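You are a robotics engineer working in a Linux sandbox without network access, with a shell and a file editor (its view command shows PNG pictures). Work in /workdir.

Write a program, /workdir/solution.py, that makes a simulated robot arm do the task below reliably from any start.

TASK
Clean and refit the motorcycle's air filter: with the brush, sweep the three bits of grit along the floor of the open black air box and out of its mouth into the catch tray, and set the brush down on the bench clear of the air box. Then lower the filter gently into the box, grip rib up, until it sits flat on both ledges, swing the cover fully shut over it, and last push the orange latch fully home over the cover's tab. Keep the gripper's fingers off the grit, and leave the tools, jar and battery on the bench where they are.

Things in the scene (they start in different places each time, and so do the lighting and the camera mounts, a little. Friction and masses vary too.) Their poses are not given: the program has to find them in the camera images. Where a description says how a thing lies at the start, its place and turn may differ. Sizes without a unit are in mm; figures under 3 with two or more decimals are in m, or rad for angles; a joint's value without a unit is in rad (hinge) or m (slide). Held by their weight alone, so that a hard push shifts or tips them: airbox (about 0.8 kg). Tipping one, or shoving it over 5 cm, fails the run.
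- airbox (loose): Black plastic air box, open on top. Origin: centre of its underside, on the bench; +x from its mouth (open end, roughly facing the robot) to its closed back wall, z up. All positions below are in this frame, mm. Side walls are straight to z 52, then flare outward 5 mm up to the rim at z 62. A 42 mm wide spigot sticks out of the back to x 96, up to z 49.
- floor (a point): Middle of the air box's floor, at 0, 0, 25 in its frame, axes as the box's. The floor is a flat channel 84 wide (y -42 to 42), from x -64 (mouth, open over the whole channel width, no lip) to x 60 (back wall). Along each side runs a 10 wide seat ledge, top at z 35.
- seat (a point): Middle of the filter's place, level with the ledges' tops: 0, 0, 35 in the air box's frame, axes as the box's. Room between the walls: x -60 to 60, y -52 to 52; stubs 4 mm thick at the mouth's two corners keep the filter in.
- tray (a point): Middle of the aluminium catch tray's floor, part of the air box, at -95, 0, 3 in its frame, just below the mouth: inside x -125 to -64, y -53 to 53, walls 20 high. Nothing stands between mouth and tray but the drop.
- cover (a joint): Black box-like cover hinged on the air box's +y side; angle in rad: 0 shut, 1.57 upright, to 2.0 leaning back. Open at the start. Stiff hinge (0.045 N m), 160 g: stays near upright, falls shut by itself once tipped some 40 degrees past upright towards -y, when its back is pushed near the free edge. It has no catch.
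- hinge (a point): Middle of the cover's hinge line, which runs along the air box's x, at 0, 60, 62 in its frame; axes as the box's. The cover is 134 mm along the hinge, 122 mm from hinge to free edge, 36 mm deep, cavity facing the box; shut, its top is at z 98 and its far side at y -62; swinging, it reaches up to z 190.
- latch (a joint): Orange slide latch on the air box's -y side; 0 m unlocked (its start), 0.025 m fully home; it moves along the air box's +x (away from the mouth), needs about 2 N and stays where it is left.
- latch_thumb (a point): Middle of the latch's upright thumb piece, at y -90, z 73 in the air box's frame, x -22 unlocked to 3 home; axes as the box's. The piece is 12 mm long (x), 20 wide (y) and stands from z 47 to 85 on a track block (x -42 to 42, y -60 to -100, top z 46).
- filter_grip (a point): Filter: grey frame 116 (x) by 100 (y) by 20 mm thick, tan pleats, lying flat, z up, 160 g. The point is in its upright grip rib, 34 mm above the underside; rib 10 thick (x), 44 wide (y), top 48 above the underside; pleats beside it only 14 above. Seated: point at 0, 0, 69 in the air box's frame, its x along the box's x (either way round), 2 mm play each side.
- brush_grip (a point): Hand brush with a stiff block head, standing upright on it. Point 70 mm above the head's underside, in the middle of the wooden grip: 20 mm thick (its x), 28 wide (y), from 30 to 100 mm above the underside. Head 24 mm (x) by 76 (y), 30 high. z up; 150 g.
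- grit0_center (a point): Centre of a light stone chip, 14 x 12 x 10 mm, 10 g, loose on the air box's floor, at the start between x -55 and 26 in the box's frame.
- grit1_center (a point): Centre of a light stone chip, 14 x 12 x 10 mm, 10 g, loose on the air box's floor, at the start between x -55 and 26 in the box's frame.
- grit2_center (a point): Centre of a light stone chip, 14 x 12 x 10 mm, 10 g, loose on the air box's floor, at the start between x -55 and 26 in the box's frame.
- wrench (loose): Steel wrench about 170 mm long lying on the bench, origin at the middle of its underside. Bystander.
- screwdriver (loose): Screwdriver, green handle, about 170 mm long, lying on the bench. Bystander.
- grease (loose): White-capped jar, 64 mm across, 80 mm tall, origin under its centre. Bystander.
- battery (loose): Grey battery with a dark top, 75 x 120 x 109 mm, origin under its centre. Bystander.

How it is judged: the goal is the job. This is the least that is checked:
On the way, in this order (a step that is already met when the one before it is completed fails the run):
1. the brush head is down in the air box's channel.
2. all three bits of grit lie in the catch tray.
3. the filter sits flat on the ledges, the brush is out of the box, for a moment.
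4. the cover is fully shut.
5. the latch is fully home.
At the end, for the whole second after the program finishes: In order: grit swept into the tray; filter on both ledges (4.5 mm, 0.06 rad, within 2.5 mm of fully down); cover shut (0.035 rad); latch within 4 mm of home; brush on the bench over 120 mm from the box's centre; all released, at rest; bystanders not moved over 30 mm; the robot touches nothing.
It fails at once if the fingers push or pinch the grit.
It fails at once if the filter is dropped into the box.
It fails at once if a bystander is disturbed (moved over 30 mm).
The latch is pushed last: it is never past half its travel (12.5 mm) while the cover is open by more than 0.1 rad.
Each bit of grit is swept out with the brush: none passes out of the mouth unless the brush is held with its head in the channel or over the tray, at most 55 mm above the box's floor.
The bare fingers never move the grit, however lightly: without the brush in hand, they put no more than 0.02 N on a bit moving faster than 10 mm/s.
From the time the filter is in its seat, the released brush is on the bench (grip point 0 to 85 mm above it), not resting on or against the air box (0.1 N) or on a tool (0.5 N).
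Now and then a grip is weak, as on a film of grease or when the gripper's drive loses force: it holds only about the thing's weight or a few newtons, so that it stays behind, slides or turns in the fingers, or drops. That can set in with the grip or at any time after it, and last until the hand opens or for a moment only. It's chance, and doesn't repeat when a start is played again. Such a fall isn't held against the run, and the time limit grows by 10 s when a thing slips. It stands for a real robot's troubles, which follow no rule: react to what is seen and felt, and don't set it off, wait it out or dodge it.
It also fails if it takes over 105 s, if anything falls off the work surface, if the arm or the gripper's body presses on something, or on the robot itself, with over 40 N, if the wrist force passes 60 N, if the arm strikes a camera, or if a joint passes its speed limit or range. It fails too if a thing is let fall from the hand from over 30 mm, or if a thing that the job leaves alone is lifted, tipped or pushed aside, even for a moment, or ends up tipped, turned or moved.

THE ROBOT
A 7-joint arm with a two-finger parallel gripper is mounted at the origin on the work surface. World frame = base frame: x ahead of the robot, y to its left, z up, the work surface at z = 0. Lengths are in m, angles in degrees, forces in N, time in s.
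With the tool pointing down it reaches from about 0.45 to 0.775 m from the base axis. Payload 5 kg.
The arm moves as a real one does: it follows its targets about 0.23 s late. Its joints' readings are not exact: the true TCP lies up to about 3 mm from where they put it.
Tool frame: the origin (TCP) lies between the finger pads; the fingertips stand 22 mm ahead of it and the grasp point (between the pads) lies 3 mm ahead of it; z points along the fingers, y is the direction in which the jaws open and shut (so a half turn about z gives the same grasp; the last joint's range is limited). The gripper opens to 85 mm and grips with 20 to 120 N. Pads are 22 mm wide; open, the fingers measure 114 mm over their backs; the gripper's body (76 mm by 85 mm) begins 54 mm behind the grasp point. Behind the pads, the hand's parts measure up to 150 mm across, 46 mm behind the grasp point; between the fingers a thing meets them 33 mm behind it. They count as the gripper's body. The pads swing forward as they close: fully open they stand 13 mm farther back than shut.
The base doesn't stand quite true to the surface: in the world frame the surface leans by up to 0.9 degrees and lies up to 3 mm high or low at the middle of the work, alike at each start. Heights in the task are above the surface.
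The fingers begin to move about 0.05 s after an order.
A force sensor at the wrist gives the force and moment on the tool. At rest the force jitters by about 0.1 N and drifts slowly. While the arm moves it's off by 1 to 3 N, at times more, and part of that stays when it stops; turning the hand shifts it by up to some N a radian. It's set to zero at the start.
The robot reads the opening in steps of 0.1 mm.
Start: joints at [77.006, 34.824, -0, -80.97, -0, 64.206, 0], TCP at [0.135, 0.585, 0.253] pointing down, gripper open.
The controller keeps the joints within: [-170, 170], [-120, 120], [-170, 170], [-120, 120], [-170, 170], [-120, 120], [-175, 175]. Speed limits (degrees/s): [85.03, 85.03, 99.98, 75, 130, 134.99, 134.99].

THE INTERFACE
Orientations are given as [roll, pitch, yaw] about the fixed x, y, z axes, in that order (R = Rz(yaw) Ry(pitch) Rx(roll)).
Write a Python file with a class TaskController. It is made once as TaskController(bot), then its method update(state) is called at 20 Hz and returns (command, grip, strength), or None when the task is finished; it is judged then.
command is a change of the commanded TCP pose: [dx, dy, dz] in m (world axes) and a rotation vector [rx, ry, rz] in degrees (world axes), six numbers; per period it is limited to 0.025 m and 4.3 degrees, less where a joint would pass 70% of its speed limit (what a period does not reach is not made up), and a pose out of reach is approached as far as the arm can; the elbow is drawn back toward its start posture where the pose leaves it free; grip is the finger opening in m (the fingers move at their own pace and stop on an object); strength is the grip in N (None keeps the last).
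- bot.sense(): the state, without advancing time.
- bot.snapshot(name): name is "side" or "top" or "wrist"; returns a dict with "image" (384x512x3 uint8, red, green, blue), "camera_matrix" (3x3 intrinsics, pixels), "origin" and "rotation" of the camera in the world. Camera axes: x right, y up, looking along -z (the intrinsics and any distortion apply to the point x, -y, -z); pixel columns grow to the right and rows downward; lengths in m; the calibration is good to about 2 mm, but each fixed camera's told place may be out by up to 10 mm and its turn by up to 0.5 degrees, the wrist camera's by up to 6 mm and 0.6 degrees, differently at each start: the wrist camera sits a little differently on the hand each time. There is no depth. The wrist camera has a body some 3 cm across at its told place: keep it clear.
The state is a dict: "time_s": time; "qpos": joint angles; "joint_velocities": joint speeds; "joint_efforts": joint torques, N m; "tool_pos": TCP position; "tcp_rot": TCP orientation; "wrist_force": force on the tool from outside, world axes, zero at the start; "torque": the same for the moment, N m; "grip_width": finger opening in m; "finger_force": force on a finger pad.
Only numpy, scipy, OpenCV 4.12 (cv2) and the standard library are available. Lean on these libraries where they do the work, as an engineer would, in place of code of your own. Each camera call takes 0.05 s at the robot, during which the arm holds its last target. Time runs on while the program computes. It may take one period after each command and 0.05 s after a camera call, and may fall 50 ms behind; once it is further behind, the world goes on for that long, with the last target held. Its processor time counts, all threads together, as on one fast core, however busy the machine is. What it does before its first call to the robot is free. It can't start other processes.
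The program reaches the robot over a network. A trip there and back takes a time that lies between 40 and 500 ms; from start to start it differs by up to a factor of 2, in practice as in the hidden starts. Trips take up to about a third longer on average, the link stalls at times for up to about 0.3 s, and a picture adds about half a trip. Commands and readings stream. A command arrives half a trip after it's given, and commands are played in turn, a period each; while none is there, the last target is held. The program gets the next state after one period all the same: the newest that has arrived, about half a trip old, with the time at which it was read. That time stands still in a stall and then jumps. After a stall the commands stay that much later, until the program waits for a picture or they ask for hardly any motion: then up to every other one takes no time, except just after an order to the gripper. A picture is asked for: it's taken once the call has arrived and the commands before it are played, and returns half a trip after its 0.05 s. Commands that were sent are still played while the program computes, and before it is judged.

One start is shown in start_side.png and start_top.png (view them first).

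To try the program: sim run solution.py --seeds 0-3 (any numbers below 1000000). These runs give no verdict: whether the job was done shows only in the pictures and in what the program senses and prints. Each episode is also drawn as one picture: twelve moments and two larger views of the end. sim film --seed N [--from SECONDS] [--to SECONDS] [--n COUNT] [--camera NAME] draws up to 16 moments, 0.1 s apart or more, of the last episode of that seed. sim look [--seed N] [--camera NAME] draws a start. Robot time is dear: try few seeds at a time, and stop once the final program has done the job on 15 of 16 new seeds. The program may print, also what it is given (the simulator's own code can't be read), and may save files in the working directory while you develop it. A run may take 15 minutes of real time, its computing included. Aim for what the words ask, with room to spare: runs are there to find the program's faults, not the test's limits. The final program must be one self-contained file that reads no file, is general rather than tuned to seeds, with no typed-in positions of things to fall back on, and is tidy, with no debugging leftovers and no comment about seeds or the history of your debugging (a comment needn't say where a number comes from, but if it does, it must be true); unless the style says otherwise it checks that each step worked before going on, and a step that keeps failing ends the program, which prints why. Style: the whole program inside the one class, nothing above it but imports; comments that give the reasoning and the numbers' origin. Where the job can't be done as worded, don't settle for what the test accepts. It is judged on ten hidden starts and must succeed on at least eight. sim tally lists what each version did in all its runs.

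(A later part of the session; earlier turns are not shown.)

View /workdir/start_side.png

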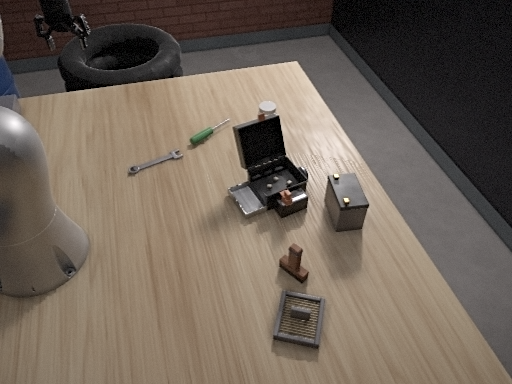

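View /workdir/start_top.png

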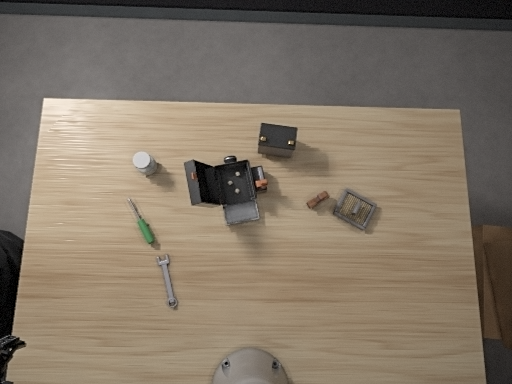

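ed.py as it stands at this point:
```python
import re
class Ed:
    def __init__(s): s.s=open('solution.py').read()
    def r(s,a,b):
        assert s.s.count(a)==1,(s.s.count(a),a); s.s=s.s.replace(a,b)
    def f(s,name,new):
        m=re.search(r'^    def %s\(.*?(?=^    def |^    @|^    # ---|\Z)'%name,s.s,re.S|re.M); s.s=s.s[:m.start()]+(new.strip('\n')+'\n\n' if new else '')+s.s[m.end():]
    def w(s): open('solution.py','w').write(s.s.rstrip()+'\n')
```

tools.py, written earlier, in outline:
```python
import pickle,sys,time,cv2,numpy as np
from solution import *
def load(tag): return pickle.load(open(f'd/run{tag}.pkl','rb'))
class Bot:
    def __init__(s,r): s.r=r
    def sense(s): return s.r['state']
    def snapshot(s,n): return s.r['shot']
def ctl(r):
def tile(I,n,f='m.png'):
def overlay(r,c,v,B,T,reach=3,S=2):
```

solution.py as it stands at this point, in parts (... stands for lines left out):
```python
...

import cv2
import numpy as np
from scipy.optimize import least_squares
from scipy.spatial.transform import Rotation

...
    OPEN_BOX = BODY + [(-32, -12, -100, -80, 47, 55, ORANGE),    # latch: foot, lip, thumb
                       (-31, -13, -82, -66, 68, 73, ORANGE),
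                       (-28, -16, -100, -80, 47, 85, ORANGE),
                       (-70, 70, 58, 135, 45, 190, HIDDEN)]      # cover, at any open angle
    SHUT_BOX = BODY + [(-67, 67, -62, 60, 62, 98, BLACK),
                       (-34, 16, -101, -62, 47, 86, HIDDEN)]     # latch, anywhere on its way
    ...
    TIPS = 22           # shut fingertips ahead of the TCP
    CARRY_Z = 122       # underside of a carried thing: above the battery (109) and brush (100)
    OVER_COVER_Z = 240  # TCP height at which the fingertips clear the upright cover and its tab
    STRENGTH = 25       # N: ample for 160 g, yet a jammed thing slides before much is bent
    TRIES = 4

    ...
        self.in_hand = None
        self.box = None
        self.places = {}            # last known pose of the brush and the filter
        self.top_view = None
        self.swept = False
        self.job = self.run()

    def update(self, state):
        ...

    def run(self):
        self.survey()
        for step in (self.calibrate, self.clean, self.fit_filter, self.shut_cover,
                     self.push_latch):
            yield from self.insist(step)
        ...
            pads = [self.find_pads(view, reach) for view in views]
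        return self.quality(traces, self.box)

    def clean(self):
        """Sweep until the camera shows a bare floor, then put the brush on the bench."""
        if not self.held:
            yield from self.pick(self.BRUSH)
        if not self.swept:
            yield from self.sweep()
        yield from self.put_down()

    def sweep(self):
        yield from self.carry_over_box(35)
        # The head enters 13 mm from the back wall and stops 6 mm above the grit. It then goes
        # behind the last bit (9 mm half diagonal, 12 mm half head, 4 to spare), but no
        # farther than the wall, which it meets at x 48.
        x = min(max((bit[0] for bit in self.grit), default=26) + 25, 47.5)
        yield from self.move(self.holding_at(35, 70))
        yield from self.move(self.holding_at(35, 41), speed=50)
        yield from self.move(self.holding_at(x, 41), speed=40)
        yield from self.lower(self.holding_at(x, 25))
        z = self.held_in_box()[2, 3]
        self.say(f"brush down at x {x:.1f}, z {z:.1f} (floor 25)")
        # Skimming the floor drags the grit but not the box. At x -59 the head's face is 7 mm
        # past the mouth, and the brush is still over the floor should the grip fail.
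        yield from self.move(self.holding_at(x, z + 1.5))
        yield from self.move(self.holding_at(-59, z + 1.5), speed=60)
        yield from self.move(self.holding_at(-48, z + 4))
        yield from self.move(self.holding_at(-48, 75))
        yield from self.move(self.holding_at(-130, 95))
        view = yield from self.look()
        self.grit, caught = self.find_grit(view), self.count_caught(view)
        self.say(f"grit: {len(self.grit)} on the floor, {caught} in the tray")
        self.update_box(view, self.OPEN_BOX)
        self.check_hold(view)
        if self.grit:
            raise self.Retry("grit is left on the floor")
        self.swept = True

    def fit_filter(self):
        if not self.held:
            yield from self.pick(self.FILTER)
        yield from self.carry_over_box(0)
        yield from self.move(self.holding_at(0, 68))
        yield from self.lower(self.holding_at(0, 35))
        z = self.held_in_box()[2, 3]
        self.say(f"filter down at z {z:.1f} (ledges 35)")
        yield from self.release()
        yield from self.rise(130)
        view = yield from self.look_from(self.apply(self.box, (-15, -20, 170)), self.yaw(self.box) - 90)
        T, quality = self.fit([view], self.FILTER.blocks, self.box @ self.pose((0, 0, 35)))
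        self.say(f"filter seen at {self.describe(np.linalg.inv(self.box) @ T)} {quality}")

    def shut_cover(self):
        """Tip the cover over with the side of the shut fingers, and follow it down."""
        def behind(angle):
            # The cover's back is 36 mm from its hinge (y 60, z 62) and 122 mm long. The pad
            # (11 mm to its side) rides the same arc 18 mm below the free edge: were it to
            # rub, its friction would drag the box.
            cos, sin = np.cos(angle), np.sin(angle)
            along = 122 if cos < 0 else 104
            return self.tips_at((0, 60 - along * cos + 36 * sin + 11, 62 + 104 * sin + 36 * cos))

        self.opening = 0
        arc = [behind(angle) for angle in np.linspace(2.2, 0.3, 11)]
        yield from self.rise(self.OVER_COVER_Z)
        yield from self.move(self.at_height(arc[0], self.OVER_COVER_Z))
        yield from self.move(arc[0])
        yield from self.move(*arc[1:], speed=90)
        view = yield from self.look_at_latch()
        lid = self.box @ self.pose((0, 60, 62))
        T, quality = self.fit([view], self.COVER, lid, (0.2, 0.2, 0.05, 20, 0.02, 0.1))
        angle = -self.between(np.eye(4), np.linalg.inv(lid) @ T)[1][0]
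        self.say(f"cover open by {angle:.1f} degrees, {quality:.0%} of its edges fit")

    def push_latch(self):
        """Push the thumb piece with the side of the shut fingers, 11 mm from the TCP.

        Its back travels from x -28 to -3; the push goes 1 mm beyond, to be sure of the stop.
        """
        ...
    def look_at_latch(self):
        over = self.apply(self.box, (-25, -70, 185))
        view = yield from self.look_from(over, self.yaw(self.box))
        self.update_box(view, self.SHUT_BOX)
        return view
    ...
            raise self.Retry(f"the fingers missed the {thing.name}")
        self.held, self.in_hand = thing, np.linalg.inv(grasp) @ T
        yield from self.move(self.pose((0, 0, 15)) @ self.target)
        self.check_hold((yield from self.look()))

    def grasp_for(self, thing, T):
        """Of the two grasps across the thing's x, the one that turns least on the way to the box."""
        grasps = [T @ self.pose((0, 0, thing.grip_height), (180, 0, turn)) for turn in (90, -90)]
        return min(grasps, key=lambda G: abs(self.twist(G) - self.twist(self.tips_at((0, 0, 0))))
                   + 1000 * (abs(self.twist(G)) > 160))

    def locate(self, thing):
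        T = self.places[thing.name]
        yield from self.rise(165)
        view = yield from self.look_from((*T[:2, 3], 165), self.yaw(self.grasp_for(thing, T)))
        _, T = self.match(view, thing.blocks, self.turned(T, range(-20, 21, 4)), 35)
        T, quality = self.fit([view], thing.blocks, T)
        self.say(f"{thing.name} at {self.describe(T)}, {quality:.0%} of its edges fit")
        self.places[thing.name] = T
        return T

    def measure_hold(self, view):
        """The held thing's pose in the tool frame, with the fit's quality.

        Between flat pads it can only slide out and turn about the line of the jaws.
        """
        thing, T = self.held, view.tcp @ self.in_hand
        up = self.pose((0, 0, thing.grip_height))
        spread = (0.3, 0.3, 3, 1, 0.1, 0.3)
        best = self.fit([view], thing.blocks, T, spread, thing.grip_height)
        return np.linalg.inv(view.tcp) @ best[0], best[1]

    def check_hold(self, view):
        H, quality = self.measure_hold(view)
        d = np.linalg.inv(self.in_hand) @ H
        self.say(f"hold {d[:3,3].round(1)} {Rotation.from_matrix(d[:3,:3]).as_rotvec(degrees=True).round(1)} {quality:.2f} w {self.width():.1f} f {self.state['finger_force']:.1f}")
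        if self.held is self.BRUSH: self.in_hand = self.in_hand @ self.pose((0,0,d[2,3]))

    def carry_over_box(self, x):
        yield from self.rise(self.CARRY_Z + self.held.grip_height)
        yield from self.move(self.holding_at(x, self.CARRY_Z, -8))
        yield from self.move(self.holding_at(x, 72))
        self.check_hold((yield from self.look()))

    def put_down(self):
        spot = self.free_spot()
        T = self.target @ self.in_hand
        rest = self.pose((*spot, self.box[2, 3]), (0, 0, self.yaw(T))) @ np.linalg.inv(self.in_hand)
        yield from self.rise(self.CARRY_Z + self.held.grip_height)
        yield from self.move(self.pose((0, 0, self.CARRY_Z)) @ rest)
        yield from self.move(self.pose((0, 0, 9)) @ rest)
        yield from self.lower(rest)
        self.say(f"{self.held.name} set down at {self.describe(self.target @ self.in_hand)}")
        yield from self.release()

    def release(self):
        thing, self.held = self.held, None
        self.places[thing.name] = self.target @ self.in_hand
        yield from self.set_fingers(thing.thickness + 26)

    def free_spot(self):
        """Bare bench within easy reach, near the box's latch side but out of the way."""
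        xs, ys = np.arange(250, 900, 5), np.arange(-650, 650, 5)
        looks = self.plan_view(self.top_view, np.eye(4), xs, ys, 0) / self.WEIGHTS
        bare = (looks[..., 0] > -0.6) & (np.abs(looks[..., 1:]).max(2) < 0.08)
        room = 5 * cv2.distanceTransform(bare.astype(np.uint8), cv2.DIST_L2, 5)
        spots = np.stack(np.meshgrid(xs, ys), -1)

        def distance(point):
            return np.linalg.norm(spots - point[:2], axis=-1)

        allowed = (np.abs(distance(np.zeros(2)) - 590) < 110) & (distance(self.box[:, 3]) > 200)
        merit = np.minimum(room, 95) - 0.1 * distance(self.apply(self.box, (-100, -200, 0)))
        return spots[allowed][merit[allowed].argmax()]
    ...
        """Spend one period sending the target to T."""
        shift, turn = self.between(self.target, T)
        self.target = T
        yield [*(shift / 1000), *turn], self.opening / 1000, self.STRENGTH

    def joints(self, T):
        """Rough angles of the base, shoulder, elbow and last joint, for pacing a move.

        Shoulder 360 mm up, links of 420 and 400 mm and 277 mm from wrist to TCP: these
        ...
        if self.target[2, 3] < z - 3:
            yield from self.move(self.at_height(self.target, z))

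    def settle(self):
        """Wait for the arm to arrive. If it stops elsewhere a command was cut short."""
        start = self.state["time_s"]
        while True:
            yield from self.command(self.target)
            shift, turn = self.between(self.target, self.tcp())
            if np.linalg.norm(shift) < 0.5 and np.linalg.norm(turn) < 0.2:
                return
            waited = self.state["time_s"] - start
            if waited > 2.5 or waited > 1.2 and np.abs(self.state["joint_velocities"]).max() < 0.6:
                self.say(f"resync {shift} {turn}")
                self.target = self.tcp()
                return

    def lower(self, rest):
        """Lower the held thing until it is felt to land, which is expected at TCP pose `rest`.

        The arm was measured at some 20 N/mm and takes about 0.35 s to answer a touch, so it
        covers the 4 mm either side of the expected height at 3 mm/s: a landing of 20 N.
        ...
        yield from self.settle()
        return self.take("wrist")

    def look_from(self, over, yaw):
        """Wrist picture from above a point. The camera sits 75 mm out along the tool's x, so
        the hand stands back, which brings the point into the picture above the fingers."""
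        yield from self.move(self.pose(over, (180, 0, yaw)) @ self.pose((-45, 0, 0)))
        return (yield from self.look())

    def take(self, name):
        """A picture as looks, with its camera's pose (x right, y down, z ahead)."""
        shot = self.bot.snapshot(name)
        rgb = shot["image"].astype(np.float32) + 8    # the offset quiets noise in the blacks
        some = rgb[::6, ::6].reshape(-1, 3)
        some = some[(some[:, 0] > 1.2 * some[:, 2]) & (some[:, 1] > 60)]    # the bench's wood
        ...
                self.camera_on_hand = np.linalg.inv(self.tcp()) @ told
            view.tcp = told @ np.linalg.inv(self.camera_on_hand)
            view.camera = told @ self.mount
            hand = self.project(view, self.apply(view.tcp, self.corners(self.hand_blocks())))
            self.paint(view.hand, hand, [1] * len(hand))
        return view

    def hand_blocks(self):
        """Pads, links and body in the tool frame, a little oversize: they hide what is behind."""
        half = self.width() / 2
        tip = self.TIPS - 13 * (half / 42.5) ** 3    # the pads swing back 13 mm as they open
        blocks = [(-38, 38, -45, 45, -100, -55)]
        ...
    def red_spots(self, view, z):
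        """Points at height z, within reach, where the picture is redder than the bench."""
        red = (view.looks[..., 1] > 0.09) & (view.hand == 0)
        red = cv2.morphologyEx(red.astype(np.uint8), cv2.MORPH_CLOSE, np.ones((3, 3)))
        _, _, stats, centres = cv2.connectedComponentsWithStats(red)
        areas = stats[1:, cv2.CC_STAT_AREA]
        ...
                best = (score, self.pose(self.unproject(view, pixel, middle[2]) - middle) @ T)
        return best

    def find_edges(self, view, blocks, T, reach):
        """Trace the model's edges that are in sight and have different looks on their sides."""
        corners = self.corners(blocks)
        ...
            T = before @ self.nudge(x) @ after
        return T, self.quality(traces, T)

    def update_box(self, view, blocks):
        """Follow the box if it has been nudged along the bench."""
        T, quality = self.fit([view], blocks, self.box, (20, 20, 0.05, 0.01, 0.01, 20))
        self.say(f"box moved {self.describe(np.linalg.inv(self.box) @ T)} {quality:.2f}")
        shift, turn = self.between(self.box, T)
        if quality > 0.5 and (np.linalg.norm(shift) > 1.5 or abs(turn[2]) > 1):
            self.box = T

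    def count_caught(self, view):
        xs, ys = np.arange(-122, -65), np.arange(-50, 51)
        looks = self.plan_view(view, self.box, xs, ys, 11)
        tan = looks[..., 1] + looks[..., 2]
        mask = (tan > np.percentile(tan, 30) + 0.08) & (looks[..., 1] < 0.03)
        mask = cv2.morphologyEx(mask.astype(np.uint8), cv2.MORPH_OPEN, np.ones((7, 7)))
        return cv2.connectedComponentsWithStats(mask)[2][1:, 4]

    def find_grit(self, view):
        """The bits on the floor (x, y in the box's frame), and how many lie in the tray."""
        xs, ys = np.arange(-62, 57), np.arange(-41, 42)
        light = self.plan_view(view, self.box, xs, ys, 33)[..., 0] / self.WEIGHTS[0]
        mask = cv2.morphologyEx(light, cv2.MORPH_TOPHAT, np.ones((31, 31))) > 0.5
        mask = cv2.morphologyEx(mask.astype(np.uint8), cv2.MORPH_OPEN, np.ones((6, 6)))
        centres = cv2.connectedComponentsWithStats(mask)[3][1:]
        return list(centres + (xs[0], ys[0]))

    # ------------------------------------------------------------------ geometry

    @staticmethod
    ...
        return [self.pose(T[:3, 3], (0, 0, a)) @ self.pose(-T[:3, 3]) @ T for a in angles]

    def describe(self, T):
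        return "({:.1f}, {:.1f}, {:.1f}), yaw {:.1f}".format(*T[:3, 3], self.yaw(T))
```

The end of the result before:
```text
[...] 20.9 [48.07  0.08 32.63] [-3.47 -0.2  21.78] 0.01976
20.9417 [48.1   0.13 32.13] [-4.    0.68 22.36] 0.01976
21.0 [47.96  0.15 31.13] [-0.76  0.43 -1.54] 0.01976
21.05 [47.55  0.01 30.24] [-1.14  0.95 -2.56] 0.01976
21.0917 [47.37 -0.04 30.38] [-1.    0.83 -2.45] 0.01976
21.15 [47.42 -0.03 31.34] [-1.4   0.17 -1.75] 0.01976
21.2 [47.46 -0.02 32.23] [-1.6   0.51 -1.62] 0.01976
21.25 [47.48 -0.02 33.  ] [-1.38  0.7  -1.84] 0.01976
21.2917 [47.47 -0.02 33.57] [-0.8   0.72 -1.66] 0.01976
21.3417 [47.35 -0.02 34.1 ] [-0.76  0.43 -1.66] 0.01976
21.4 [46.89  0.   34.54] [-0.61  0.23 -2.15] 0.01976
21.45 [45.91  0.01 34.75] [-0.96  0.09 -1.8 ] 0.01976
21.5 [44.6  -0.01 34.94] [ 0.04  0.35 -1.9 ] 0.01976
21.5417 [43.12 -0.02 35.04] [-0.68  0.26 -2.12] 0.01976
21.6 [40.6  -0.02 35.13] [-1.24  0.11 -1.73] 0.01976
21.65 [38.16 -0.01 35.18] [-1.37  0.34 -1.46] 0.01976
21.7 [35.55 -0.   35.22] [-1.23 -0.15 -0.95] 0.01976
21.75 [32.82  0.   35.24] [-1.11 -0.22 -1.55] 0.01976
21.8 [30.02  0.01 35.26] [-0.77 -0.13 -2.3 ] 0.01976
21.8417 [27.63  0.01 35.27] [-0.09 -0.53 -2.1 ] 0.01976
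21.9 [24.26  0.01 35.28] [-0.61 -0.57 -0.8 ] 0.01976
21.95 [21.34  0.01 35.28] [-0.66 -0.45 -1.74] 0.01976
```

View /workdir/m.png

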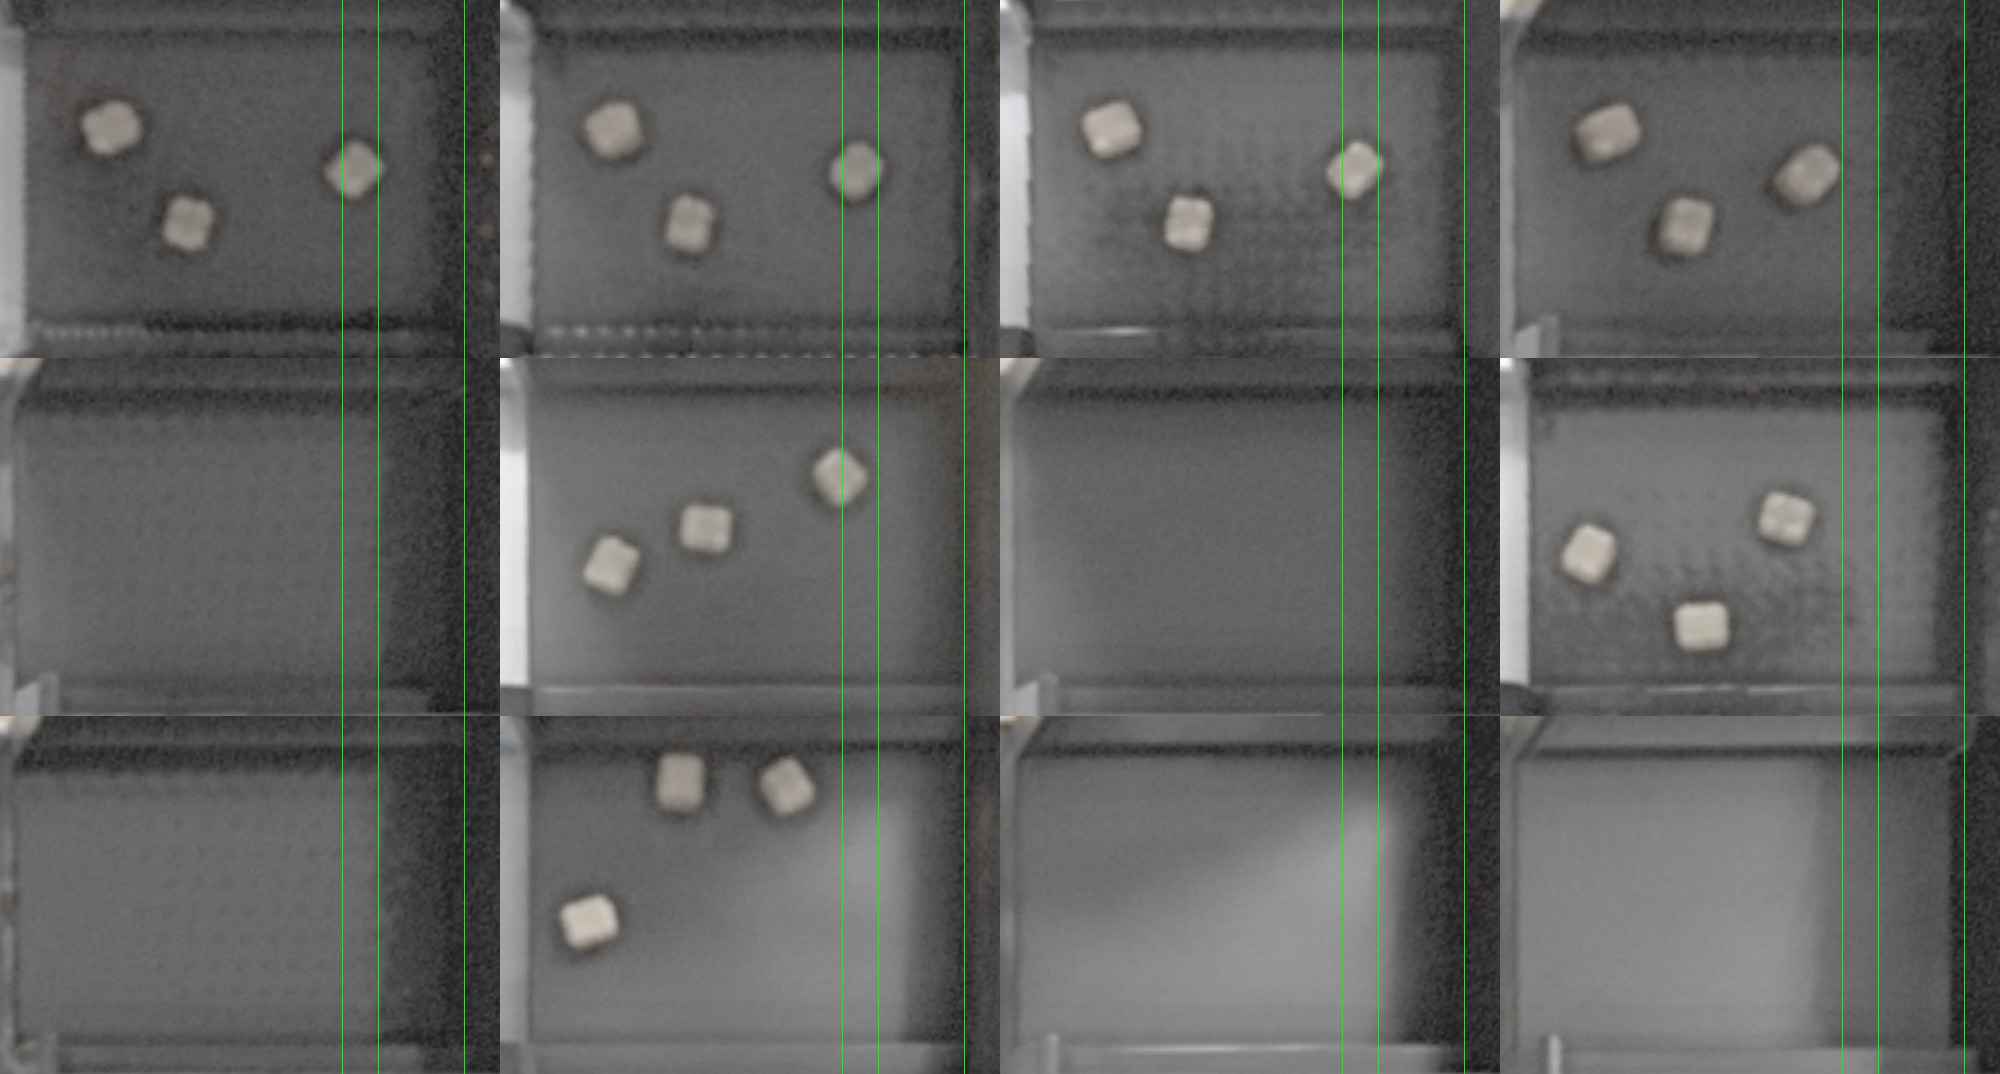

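```bash
cd /workdir; python3 - <<'E'
from ed import *
e=Ed()
e.r("import least_squares","import differential_evolution, least_squares")
e.r("STRENGTH = 25       # N: ample for 160 g, yet a jammed thing slides before much is bent","STRENGTH = 20       # N: ample for 160 g, and the least force on a thing that jams")
e.r('''        self.top_view = None
        self.swept = False
''','''        self.lost = False           # the thing being handled has fallen and may lie any way
        self.top_view = None
        self.grit = []              # bits last seen on the floor
        self.swept = False
''')
e.f('clean','''
    def clean(self):
        """Sweep until the camera shows a bare floor, then stand the brush on the bench."""
        if not self.held:
            T = yield from self.locate(self.BRUSH)
            if self.swept and self.is_put_away(T):
                return
            yield from self.pick(self.BRUSH, T)
        if not self.swept:
            yield from self.sweep()
        yield from self.put_down(self.free_spot())
        if not self.is_put_away((yield from self.locate(self.BRUSH))):
            raise self.Retry("the brush is not on the bench clear of the box")

    def is_put_away(self, T):
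        """Is a brush at this pose standing or lying on the bench, away from box and filter?"""
        head, grip = self.apply(T, [(0, 0, 15), (0, 0, 70)])
        level = abs(head[2] - self.bench_at(head) - 14) < 9 and not 0.15 < abs(T[2, 2]) < 0.98
        middle = (head + grip) / 2
        return (level and np.linalg.norm((middle - self.box[:3, 3])[:2]) > 190
                and np.linalg.norm((middle - self.places["filter"][:3, 3])[:2]) > 100)
''')
e.f('sweep','''
    def sweep(self):
        yield from self.carry_over_box(35)
        # The head (24 mm thick) must come down between the last bit (9 mm half diagonal)
        # and the back wall at x 60. It enters well clear of the wall and closes in on it
        # 6 mm above the grit.
        last = max((x for x, _ in self.grit), default=26)
        if last > 25:
            yield from self.hook_forward()
        x = min(last + 25, 47.5)
        yield from self.move(self.holding_at(35, 41), speed=50)
        yield from self.move(self.holding_at(x, 41), speed=40)
        yield from self.lower(self.holding_at(x, 25))
        z = self.held_in_box()[2, 3]
        self.say(f"brush down at x {x:.1f}, z {z:.1f} (floor 25)")
        # Skimming the floor drags the grit but not the box. At x -59 the head's face is 7 mm
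        # past the mouth, and the brush is still over the floor should the grip fail.
        yield from self.move(self.holding_at(x, z + 1.5))
        yield from self.move(self.holding_at(-59, z + 1.5), speed=60)
        yield from self.move(self.holding_at(-45, z + 4), speed=100)
        yield from self.move(self.holding_at(-45, 75), speed=150)
        yield from self.move(self.holding_at(-135, 95))    # the camera sees floor and tray
        view = yield from self.look()
        self.update_box(view, self.OPEN_BOX)
        self.grit, caught = self.find_grit(view), self.count_caught(view)
        self.say(f"grit: {len(self.grit)} on the floor, {caught:.1f} bits' worth in the tray")
        if self.grit:
            raise self.Retry("grit is left on the floor")
        self.swept = True
        self.check_hold(view)

    def hook_forward(self):
        """Draw a bit that is too near the back wall forward with the head's front edge.

        Leaning towards the mouth, the head takes up less of the gap. It leans as far as the
        elbow (limit 120) can fold.
        """
        def edge_at(short, z, lean):
            x = 59.5 - 24 * np.cos(np.radians(lean)) - short
            return (self.box @ self.pose((x, 0, z), (0, -lean, 0)) @ np.linalg.inv(self.box)
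                    @ self.holding_at(12, 0))

        lean = next((a for a in (40, 35, 30, 25) if self.joints(edge_at(14, 40, a))[2] < 117), 20)
        self.say(f"drawing the last bit off the back wall, brush leaning {lean} degrees")
        yield from self.move(edge_at(10, 66, lean))
        yield from self.settle()
        yield from self.move(edge_at(10, 40, lean), edge_at(0, 40, lean), speed=50)
        yield from self.settle()
        yield from self.feel((edge_at(0, 30, lean), 10), limit=3)
        yield from self.move(self.pose(-14 * self.box[:3, 0]) @ self.target, speed=25)
        yield from self.move(edge_at(14, 45, lean), speed=100)
        yield from self.move(self.holding_at(35, 52))
''')
e.f('fit_filter','''
    def fit_filter(self):
        if not self.held:
            T = yield from self.locate(self.FILTER)
            if self.is_seated(T):
                return
            yield from self.pick(self.FILTER, T)
        yield from self.carry_over_box(0)
        yield from self.lower(self.holding_at(0, 35))
        z = self.held_in_box()[2, 3]
        self.say(f"filter down at z {z:.1f} (ledges 35)")
        if z > 42:
            yield from self.move(self.holding_at(0, self.CARRY_Z), speed=100)
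            yield from self.move(self.holding_at(0, self.CARRY_Z, -150))
            yield from self.put_down(self.free_spot())
            yield from self.rise(self.OVER_COVER_Z)
            self.update_box((yield from self.look_into_box()), self.OPEN_BOX)
            raise self.Retry("the filter caught on the way in")
        yield from self.release()
        view = yield from self.look_into_box()
        T, quality = self.fit([view], self.FILTER.blocks, self.box @ self.pose((0, 0, 35)),
                              (20, 20, 5, 1, 1, 20))
        self.say(f"filter seen in the box at {self.describe(np.linalg.inv(self.box) @ T)}, "
                 f"{quality:.0%} of its edges fit")
        if quality < 0.5 or not self.is_seated(T):
            self.lost = True
            raise self.Retry("the filter is not flat on its ledges")

    def is_seated(self, T):
        """A filter caught on a wall or a bit has a corner 10 mm or more too high."""
        corners = self.apply(np.linalg.inv(self.box) @ T,
                             [(x, y, 0) for x in (-58, 58) for y in (-50, 50)])
        return (np.abs(np.abs(corners) - (58, 50, 35)) < 5).all()

    def look_into_box(self):
        over = self.apply(self.box, (-15, -25, 170))
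        return (yield from self.look_from(over, self.yaw(self.box) - 90))
''')
e.r('''of its edges fit")

    def push_latch''','''of its edges fit")
        if quality < 0.4 or angle > 2:
            raise self.Retry("the cover is not shut")

    def push_latch''')
e.f('pick','''
    def pick(self, thing, T):
        """Grasp a thing at pose T, lift it a little and see that it came along."""
        grasp, width = self.grasp_for(thing, T)
        self.opening = width + 26
        near = grasp @ self.pose((0, 0, -55))
        if self.lost:    # among other things and at an angle: from above, and by feel
            yield from self.move(self.at_height(near, self.target[2, 3]))
            yield from self.move(near)
            yield from self.settle()
            yield from self.feel((grasp @ self.pose((0, 0, -8)), 35), (grasp, 6), limit=4)
        else:
            yield from self.move(self.at_height(near, max(near[2, 3], 135)))
            yield from self.move(near)
            yield from self.move(grasp, speed=110)
            yield from self.settle()
        yield from self.set_fingers(0)
        if abs(self.width() - width) > 3:
            yield from self.set_fingers(width + 26)
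            yield from self.move(near)
            raise self.Retry(f"the fingers missed the {thing.name}")
        self.held, self.in_hand, self.lost = thing, np.linalg.inv(self.target) @ T, False
        yield from self.move(self.pose((0, 0, 15)) @ self.target)
        if not self.held_upright():
            if not self.swept:
                yield from self.put_down(self.free_spot())
                yield from self.pick(thing, (yield from self.locate(thing)))
        elif not self.check_hold((yield from self.look())) and T[2, 2] > 0.99:
            yield from self.lower(T @ np.linalg.inv(self.in_hand))
            yield from self.release()
            raise self.Retry("put it back to take a new grip")

    def held_upright(self, within=12):
        """Is the held thing gripped across its x and within so many degrees of the hand's axis?"""
        return abs(self.in_hand[1, 0]) > 0.9 and -self.in_hand[2, 2] > np.cos(np.radians(within))
''')
e.f('grasp_for','''
    def grasp_for(self, thing, T):
        """The best TCP pose for a thing at T, and the width it has there.

        The working grasp is along the thing's z and across its x. A fallen brush may have to
        be taken across its y or at a slant; the fingertips then stop 4 mm past the handle's
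        axis, which keeps them off the bench.
        """
        options = [(T @ self.pose((0, 0, thing.grip_height), (180, 0, turn)), thing.thickness, 0)
                   for turn in (90, -90)]
        if self.lost and thing is self.BRUSH:
            options += [(T @ self.pose((0, 0, 70), (180, 0, turn)) @ self.pose(rpy=(0, slant, 0))
                         @ self.pose((0, 0, -18)), 20 if turn % 180 else 28,
                         40 + abs(slant) * (1 if slant > 0 else 2))    # > 0: camera ends on top
                        for turn in (0, 90, 180, 270) for slant in (-60, -45, -30, 30, 45, 60, 75)]
        solids = np.array(self.OPEN_BOX)
        usual_twist = self.twist(self.tips_at((0, 0, 0)))

        def cost(option):
            G, width, trouble = option
            *_, elbow, twist = self.joints(G)
            corners = self.corners(self.hand_blocks(width + 26) + [self.CAMERA_BODY])
            points = np.vstack([np.linspace(corners[:, a], corners[:, b], 5) for a, b in self.EDGES])
            points = self.apply(np.linalg.inv(self.box) @ G, points.reshape(-1, 1, 3))
            hits = ((points > solids[:, 0:6:2] - 3) & (points < solids[:, 1:6:2] + 3)).all(2).any(1)
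            tilt = np.degrees(np.arccos(np.clip(-G[2, 2], -1, 1)))
            return (trouble + 2 * tilt + 5 * max(tilt - 35, 0) + 5 * hits.sum()
                    + 0.1 * abs(twist - usual_twist)
                    + 1000 * (abs(twist) > 155 or not 15 < elbow < 118))

        return min(options, key=cost)[:2]
''')
e.r("(trouble + 2 * tilt","(trouble + 0.7 * tilt")
e.r("    CORNERS = ","    CAMERA_BODY = (55, 95, -20, 20, -140, -100)    # in the tool frame, with 5 mm to spare\n    CORNERS = ")
e.f('locate','''
    def locate(self, thing):
        """Measure a thing's pose from above its last known place."""
        T = self.places[thing.name]
        if not self.lost:
            T = self.pose((*T[:2, 3], self.bench_at(T[:, 3])), (0, 0, self.yaw(T)))
            yield from self.rise(165)
            yaw = self.yaw(self.grasp_for(thing, T)[0])
            view = yield from self.look_from((*T[:2, 3], 165), yaw)
            _, T = self.match(view, thing.blocks, self.turned(T, range(-40, 41, 4)), 36)
            T, quality = self.fit([view], thing.blocks, T)
            self.lost = quality < 0.5
        if self.lost:
            T, quality = yield from self.hunt(thing, T)
        self.say(f"{thing.name} at {self.describe(T)}, {quality:.0%} of its edges fit")
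        self.places[thing.name] = T
        if quality < 0.35:
            raise self.Retry(f"cannot make out the {thing.name}")
        return T

    def hunt(self, thing, T):
        """Find a thing that fell near T: a wide look, then a stereo pair from close by."""
        yaw = self.yaw(self.box) - 90
        self.opening = 85
        yield from self.rise(self.OVER_COVER_Z)
        view = yield from self.look_from((*T[:2, 3], 320), yaw)
        self.update_box(view, self.OPEN_BOX)
        if thing is self.BRUSH:
            spot = next(iter(self.red_spots(view, 40)), T[:3, 3])
        else:
            spot = self.search(view, thing)[1][:3, 3]
        views = []
        for side in (-45, 45):
            over = (*spot[:2] + side * self.box[:2, 0], self.OVER_COVER_Z)
            views.append((yield from self.look_from(over, yaw)))
        return self.fit_fallen(views, thing, spot)

    def fit_fallen(self, views, thing, spot):
        """Search all the ways a thing can lie near a spot, on the bench or up on the box."""
        corners = self.corners(thing.blocks)
        middle = self.pose((0, 0, -thing.grip_height / 2))
        evidence = [self.evidence(view, thing) for view in views]

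        def pose_of(x):
            T = self.pose(x[:3])
            T[:3, :3] = Rotation.from_euler("ZYZ", (x[3], x[4], x[5] - x[3]), degrees=True).as_matrix()
            return T @ middle

        def cost(x):
            world = self.apply(pose_of(x), corners)
            return -sum(support(world) for support in evidence)

        bounds = [(spot[0] - 45, spot[0] + 45), (spot[1] - 45, spot[1] + 45), (5, 105),
                  (-200, 200), (0, 120 if thing is self.BRUSH else 45), (-110, 110)]
        x = differential_evolution(cost, bounds, popsize=12, maxiter=70, polish=False, seed=0).x
        return self.fit(views, thing.blocks, pose_of(x), (5, 5, 5, 3, 3, 3), thing.grip_height / 2)
''')
e.f('measure_hold','''
    def measure_hold(self, view):
        """The held thing's pose in the tool frame, with the fit's quality.

        Between flat pads it can only slide out and turn about the line of the jaws.
        """
        thing = self.held
        corners, support = self.corners(thing.blocks), self.evidence(view, thing)
        guesses = [view.tcp @ self.nudge((0, 0, slide, 0, turn, 0)) @ self.in_hand
                   for slide in range(-8, 37, 4) for turn in range(-30, 31, 5)]
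        likeliest = max(guesses, key=lambda T: support(self.apply(T, corners)))
        fits = [self.fit([view], thing.blocks, T, (0.3, 0.3, 3, 1, 0.1, 0.3), thing.grip_height)
                for T in (view.tcp @ self.in_hand, likeliest)]
        stayed, moved = (support(self.apply(T, corners)) for T, _ in fits)
        T, quality = fits[int(moved > stayed + 0.05 * abs(stayed))]
        return np.linalg.inv(view.tcp) @ T, quality
''')
e.f('check_hold','''
    def check_hold(self, view):
        """Tell whether the thing still sits as it did in the fingers; if not, note how it sits."""
        seen, quality = self.measure_hold(view)
        if quality < 0.3:
            if self.state["finger_force"] < 0.3:
                self.note_drop()
            return True
        up = self.pose((0, 0, self.held.grip_height))
        (*_, slide), (_, turn, _) = self.between(self.in_hand @ up, seen @ up)
        if abs(slide) > 5 or abs(turn) > 5:    # firm grips read up to 4 mm and 2.5 degrees
            self.say(f"the {self.held.name} slid {slide:.0f} mm and turned {turn:.0f} degrees")
            self.in_hand = seen
            return False
        if self.held is self.BRUSH:    # its blue band, this close, gives the best height
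            self.in_hand = self.pose((0, 0, slide)) @ self.in_hand
        return True

    def note_drop(self):
        thing, self.held, self.lost = self.held, None, True
        self.places[thing.name] = self.tcp() @ self.in_hand
        raise self.Retry(f"the {thing.name} slipped out of the fingers")
''')
e.f('carry_over_box','''
    def carry_over_box(self, x):
        """Bring the held thing to 10 mm above the rim, and check the grip once more."""
        above = self.holding_at(x, self.CARRY_Z, -8)
        yield from self.rise(above[2, 3])
        yield from self.move(above)
        yield from self.move(self.holding_at(x, 100))
        self.check_hold((yield from self.look()))
        if not self.held_upright():    # righting it would swing the hand into the cover
            yield from self.put_down(self.free_spot())
            raise self.Retry("set it down to take a new grip")
        yield from self.move(self.holding_at(x, 70), speed=120)
'''.replace("to 10 mm above the rim, and check the grip once more","to 8 mm above the rim, checking the grip on the way down"))
e.f('put_down','''
    def put_down(self, spot):
        """Stand the held thing upright on the bench. A hand that must lean for that leans
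        sideways, away from the box, which leaves the arm's reach as it is."""
        hand = np.linalg.inv(self.in_hand)
        bearing = np.degrees(np.arctan2(spot[1], spot[0]))
        if -hand[2, 2] > 0.9:
            yaw = bearing - 80 - self.yaw(hand)
        else:
            yaw = bearing + 90 - np.degrees(np.arctan2(hand[1, 2], hand[0, 2]))
        rest = self.pose((*spot, self.bench_at(spot)), (0, 0, yaw)) @ hand
        yield from self.rise(rest[2, 3] + self.CARRY_Z)
        yield from self.move(self.pose((0, 0, self.CARRY_Z)) @ rest)
        yield from self.move(self.pose((0, 0, 12)) @ rest)
        yield from self.lower(rest)
        yield from self.release()
''')
e.f('release','''
    def release(self):
        """Let go and back the fingers off along their own length."""
        thing, self.held = self.held, None
        self.places[thing.name] = self.target @ self.in_hand
        yield from self.set_fingers(self.width() + 26)
        yield from self.move(self.target @ self.pose((0, 0, -60)))

    def bench_at(self, point):
        """Height of the bench, which leans a little: the box's underside, carried on."""
        normal, origin = self.box[:3, 2], self.box[:3, 3]
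        return origin[2] - normal[:2] @ (point[:2] - origin[:2])
''')
e.r("(distance(self.box[:, 3]) > 200)","(distance(self.box[:, 3]) > 210)\n        allowed &= (spots - self.box[:2, 3]) @ self.box[:2, 1] < -100")
e.r('''self.opening / 1000, self.STRENGTH
''','''self.opening / 1000, self.STRENGTH
        if self.held and self.width() < self.held.thickness / 2:
            self.note_drop()
''')
e.f('settle','''
    def settle(self):
        """Wait for the arm to arrive. If it stops elsewhere a command was cut short, which the
        controller does not make up, so the rest of the way is sent again."""
        goal = self.target
        for _ in range(2):
            start = self.state["time_s"]
            while self.state["time_s"] - start < 1.5:
                yield from self.command(goal)
                shift, turn = self.between(goal, self.tcp())
                if np.linalg.norm(shift) < 0.5 and np.linalg.norm(turn) < 0.2:
                    return
            self.target = self.tcp()
            yield from self.move(goal, speed=60)
        self.target = self.tcp()
        raise self.Retry("the arm does not reach its target")
''')
e.f('look_from','''
    def look_from(self, over, yaw):
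        """Wrist picture from above a point. The camera sits 75 mm out along the tool's x, so
        the hand stands back, which brings the point into the picture above the fingers."""
        T = self.pose(over, (180, 0, yaw)) @ self.pose((-45, 0, 0))
        radius = np.hypot(*T[:2, 3])
        T[:2, 3] *= np.clip(radius, 440, 760) / radius    # the arm's reach
        yield from self.move(T)
        return (yield from self.look())
''')
e.r("self.hand_blocks())))","self.hand_blocks(self.width()))))")
e.r("def hand_blocks(self):","def hand_blocks(self, opening):"); e.r("half = self.width() / 2","half = opening / 2")
e.r('''        red = cv2.morphologyEx(red''','''        if self.box is not None:    # the latch and the cover's tab are accounted for
            known = np.isin(self.paint_box(np.zeros_like(view.hand), view), (self.ORANGE, self.HIDDEN))
            red &= cv2.dilate(np.uint8(known), np.ones((7, 7))) == 0
        red = cv2.morphologyEx(red''')
e.r("58, 135, 45, 190, HIDDEN","58, 135, 45, 200, HIDDEN")
e.r("    def find_edges(",'''    def evidence(self, view, thing):
        """A function of a thing's block corners in the world: how much better the picture is
        explained with the thing there than by the bench and the box alone."""
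        picture = view.looks[::2, ::2]
        behind = self.paint_box(np.zeros_like(view.hand), view)[::2, ::2]
        unsure = (behind == self.HIDDEN) | (view.hand[::2, ::2] > 0)
        distance = np.linalg.norm(picture[..., None, :] - self.LOOKS, axis=-1)
        without = np.where(unsure, distance[..., :self.GREY].min(-1),
                           np.take_along_axis(distance, behind[..., None], -1)[..., 0])
        gain = np.clip(without[..., None] - distance, -0.1 * ~unsure[..., None], 0.1)
        look = [block[6] for block in thing.blocks]

        def support(corners):
            labels = self.paint(np.zeros(unsure.shape, np.uint8), self.project(view, corners) / 2, look)
            x, y, w, h = cv2.boundingRect(labels)
            rows, columns = np.nonzero(labels[y:y + h, x:x + w])
            return gain[rows + y, columns + x, labels[rows + y, columns + x]].sum()

        return support

    def find_edges(''')
e.f('update_box','''
    def update_box(self, view, blocks):
        """Follow the box if it has been nudged by more than one view's error."""
        spread = (20, 20, 0.05, 0.01, 0.01, 20)
        T, quality = self.fit([view], blocks, self.box, spread)
        if quality < 0.55:
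            _, T = self.match(view, blocks, self.turned(self.box, range(-12, 13, 3)), 36)
            T, quality = self.fit([view], blocks, T, spread)
        shift, turn = self.between(self.box, T)
        if quality > 0.55 and (np.linalg.norm(shift) > 1.5 or abs(turn[2]) > 1):
            self.box = T
            self.say(f"the air box has moved {np.linalg.norm(shift):.1f} mm")
''')
e.f('count_caught','''
    def count_caught(self, view):
        """Tan area in the bluish tray, in bits of 14 x 12 mm. Bits may hide one another."""
        looks = self.plan_view(view, self.box, np.arange(-122, -65), np.arange(-50, 51), 11)
        tan = looks[..., 1] + looks[..., 2]
        mask = np.uint8((tan > np.percentile(tan, 30) + 0.08) & (looks[..., 1] < 0.03))
        return cv2.morphologyEx(mask, cv2.MORPH_OPEN, np.ones((7, 7))).sum() / (14 * 12)
''')
e.f('find_grit','''
    def find_grit(self, view):
        """Light blobs on the black floor, as x, y in the box's frame."""
        xs, ys = np.arange(-61, 57), np.arange(-41, 42)
        light = self.plan_view(view, self.box, xs, ys, 33)[..., 0] / self.WEIGHTS[0]
        mask = np.uint8(cv2.morphologyEx(light, cv2.MORPH_TOPHAT, np.ones((31, 31))) > 0.5)
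        mask = cv2.morphologyEx(mask, cv2.MORPH_OPEN, np.ones((7, 7)), borderValue=0)
        _, _, stats, centres = cv2.connectedComponentsWithStats(mask)
        return list(centres[1:][stats[1:, cv2.CC_STAT_AREA] > 70] + (xs[0], ys[0]))
''')
e.r('''yaw {:.1f}".format(*T[:3, 3], self.yaw(T))''','''yaw {:.1f}, tilt {:.0f}".format(
            *T[:3, 3], self.yaw(T), np.degrees(np.arccos(min(T[2, 2], 1))))''')
e.w()
E
cat > t4.py <<'E'
from tools import *
rng=np.random.default_rng(0)
for tag in ('2576','2609','3415','5706'):
    S,log=load(tag)
    for i,r in enumerate(S):
        if not r['held']: continue
        c,v=ctl(r); H=c.in_hand; up=c.pose((0,0,c.held.grip_height)); out=[]
        for sl,tu in ((0,0),(9,0),(18,7),(0,-13),(6,22)):
            c.in_hand=np.linalg.inv(c.nudge((0,0,sl,0,tu,0)))@H; t=time.time()
            s,q=c.measure_hold(v); a,b=c.between(H@up,s@up); out.append(f"{a[2]:5.1f} {b[1]:5.1f} {q:.2f}")
        print(tag,i,r['held'][0],' | '.join(out),round(time.time()-t,2))
E
python3 t4.py
```

```text
2576 5 b   3.7   0.3 0.81 |   3.9   0.4 0.81 |   7.2   3.4 0.71 |   5.4   3.1 0.76 |   6.2   3.3 0.77 0.06
2576 6 b   0.1   0.6 0.86 |  -2.5   0.9 0.62 |  -1.3  -0.1 0.84 |   0.1   0.9 0.85 |  -0.5   0.1 0.88 0.06
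2576 7 b   0.1   0.5 0.84 |  -1.2   0.6 0.66 |  -1.1  -0.0 0.89 |   1.2   2.9 0.84 |  -0.3   0.2 0.89 0.06
2576 8 b  -0.0   0.7 0.82 |  -1.9   0.9 0.59 |  -1.4   0.0 0.81 |  -0.1   0.4 0.86 |  -0.6   0.2 0.82 0.06
2576 9 b   1.0   2.3 0.81 |  -0.3   0.4 0.89 |  -1.1  -0.0 0.87 |   1.2   3.0 0.86 |  -0.3   0.2 0.89 0.07
2576 11 f  -0.7  -0.9 0.53 |  -2.6  -0.9 0.45 |   0.3   2.0 0.50 |  -0.2  11.4 0.40 |   0.2   2.2 0.38 0.09
2576 12 f  -1.2   1.0 0.60 |  -3.2  -1.4 0.51 |  -3.9  -5.2 0.62 |  -2.0  -0.9 0.46 |  -2.0  -0.9 0.53 0.09
2609 5 b  -2.2   1.6 0.78 |  -2.8   1.4 0.73 |  -5.9  -2.5 0.67 |  -4.6  -2.2 0.72 |  -5.1  -2.3 0.70 0.06
2609 6 b  -1.4  -0.3 0.85 |  -3.8  -0.0 0.66 |  -3.2  -1.0 0.87 |  -2.0  -0.6 0.85 |  -2.3  -0.7 0.85 0.07
2609 7 b   1.1   1.6 0.89 |  -4.0  -1.9 0.64 | -11.4  -7.6 0.44 |  -0.0   0.4 0.80 |  -0.4   0.4 0.80 0.07
2609 9 f   0.9  -1.4 0.54 |   1.0  -1.2 0.52 |   0.2  -2.9 0.51 |   0.3  -2.5 0.55 |   1.9   0.9 0.41 0.09
2609 10 f   0.2   0.9 0.71 |  -1.7  -2.0 0.61 |  -2.4  -5.3 0.75 |  -0.5  -1.7 0.40 |  -1.4  -3.2 0.63 0.09
3415 5 b  -0.2   1.8 0.76 |  -4.8  -2.2 0.42 |  -4.1  -3.1 0.75 |  -2.9  -2.8 0.76 |  -3.3  -2.9 0.76 0.07
3415 6 b  -1.5  -0.2 0.88 |  -2.4  -0.2 0.71 |  -3.1  -0.9 0.85 |  -1.9  -0.6 0.90 |  -2.3  -0.7 0.91 0.06
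3415 7 b  -2.1  -3.1 0.90 |  -3.9  -2.1 0.56 |  -2.9  -3.1 0.86 |  -1.7  -2.8 0.91 |  -2.1  -2.9 0.91 0.07
3415 9 f  -0.4  -0.3 0.76 |  -0.4  -0.3 0.75 |   0.9   2.2 0.78 |  -0.8  -1.4 0.76 |  -0.9  -1.6 0.72 0.09
3415 10 f  -1.0   0.2 0.75 |  -1.1   0.1 0.76 |  -1.7  -1.4 0.76 |  -1.3  -0.6 0.73 |  -1.4  -0.8 0.73 0.09
5706 5 b  -0.4   2.2 0.79 |  -5.1  -1.2 0.43 |  -4.2  -2.1 0.67 |  -2.8  -1.8 0.78 |  -3.3  -1.9 0.79 0.06
5706 6 b  -1.1   0.1 0.82 |  -3.7   0.4 0.59 |  -3.0  -0.6 0.85 |  -1.6  -0.3 0.87 |  -2.0  -0.4 0.84 0.06
5706 7 b  -1.1  -1.6 0.86 |  -1.6  -1.8 0.88 |  -2.9  -2.2 0.85 |  -1.5  -1.8 0.84 |  -2.0  -2.0 0.83 0.06
5706 9 f   0.6  -0.4 0.63 |   0.3  -0.6 0.64 |   1.7   2.2 0.58 |   1.0   1.0 0.57 |   1.3   1.4 0.58 0.09
5706 10 f  -1.6   1.4 0.55 |  -2.4   1.0 0.56 |  -3.0  -0.5 0.57 |  -2.1  12.2 0.48 |  -1.0   3.3 0.56 0.09
```

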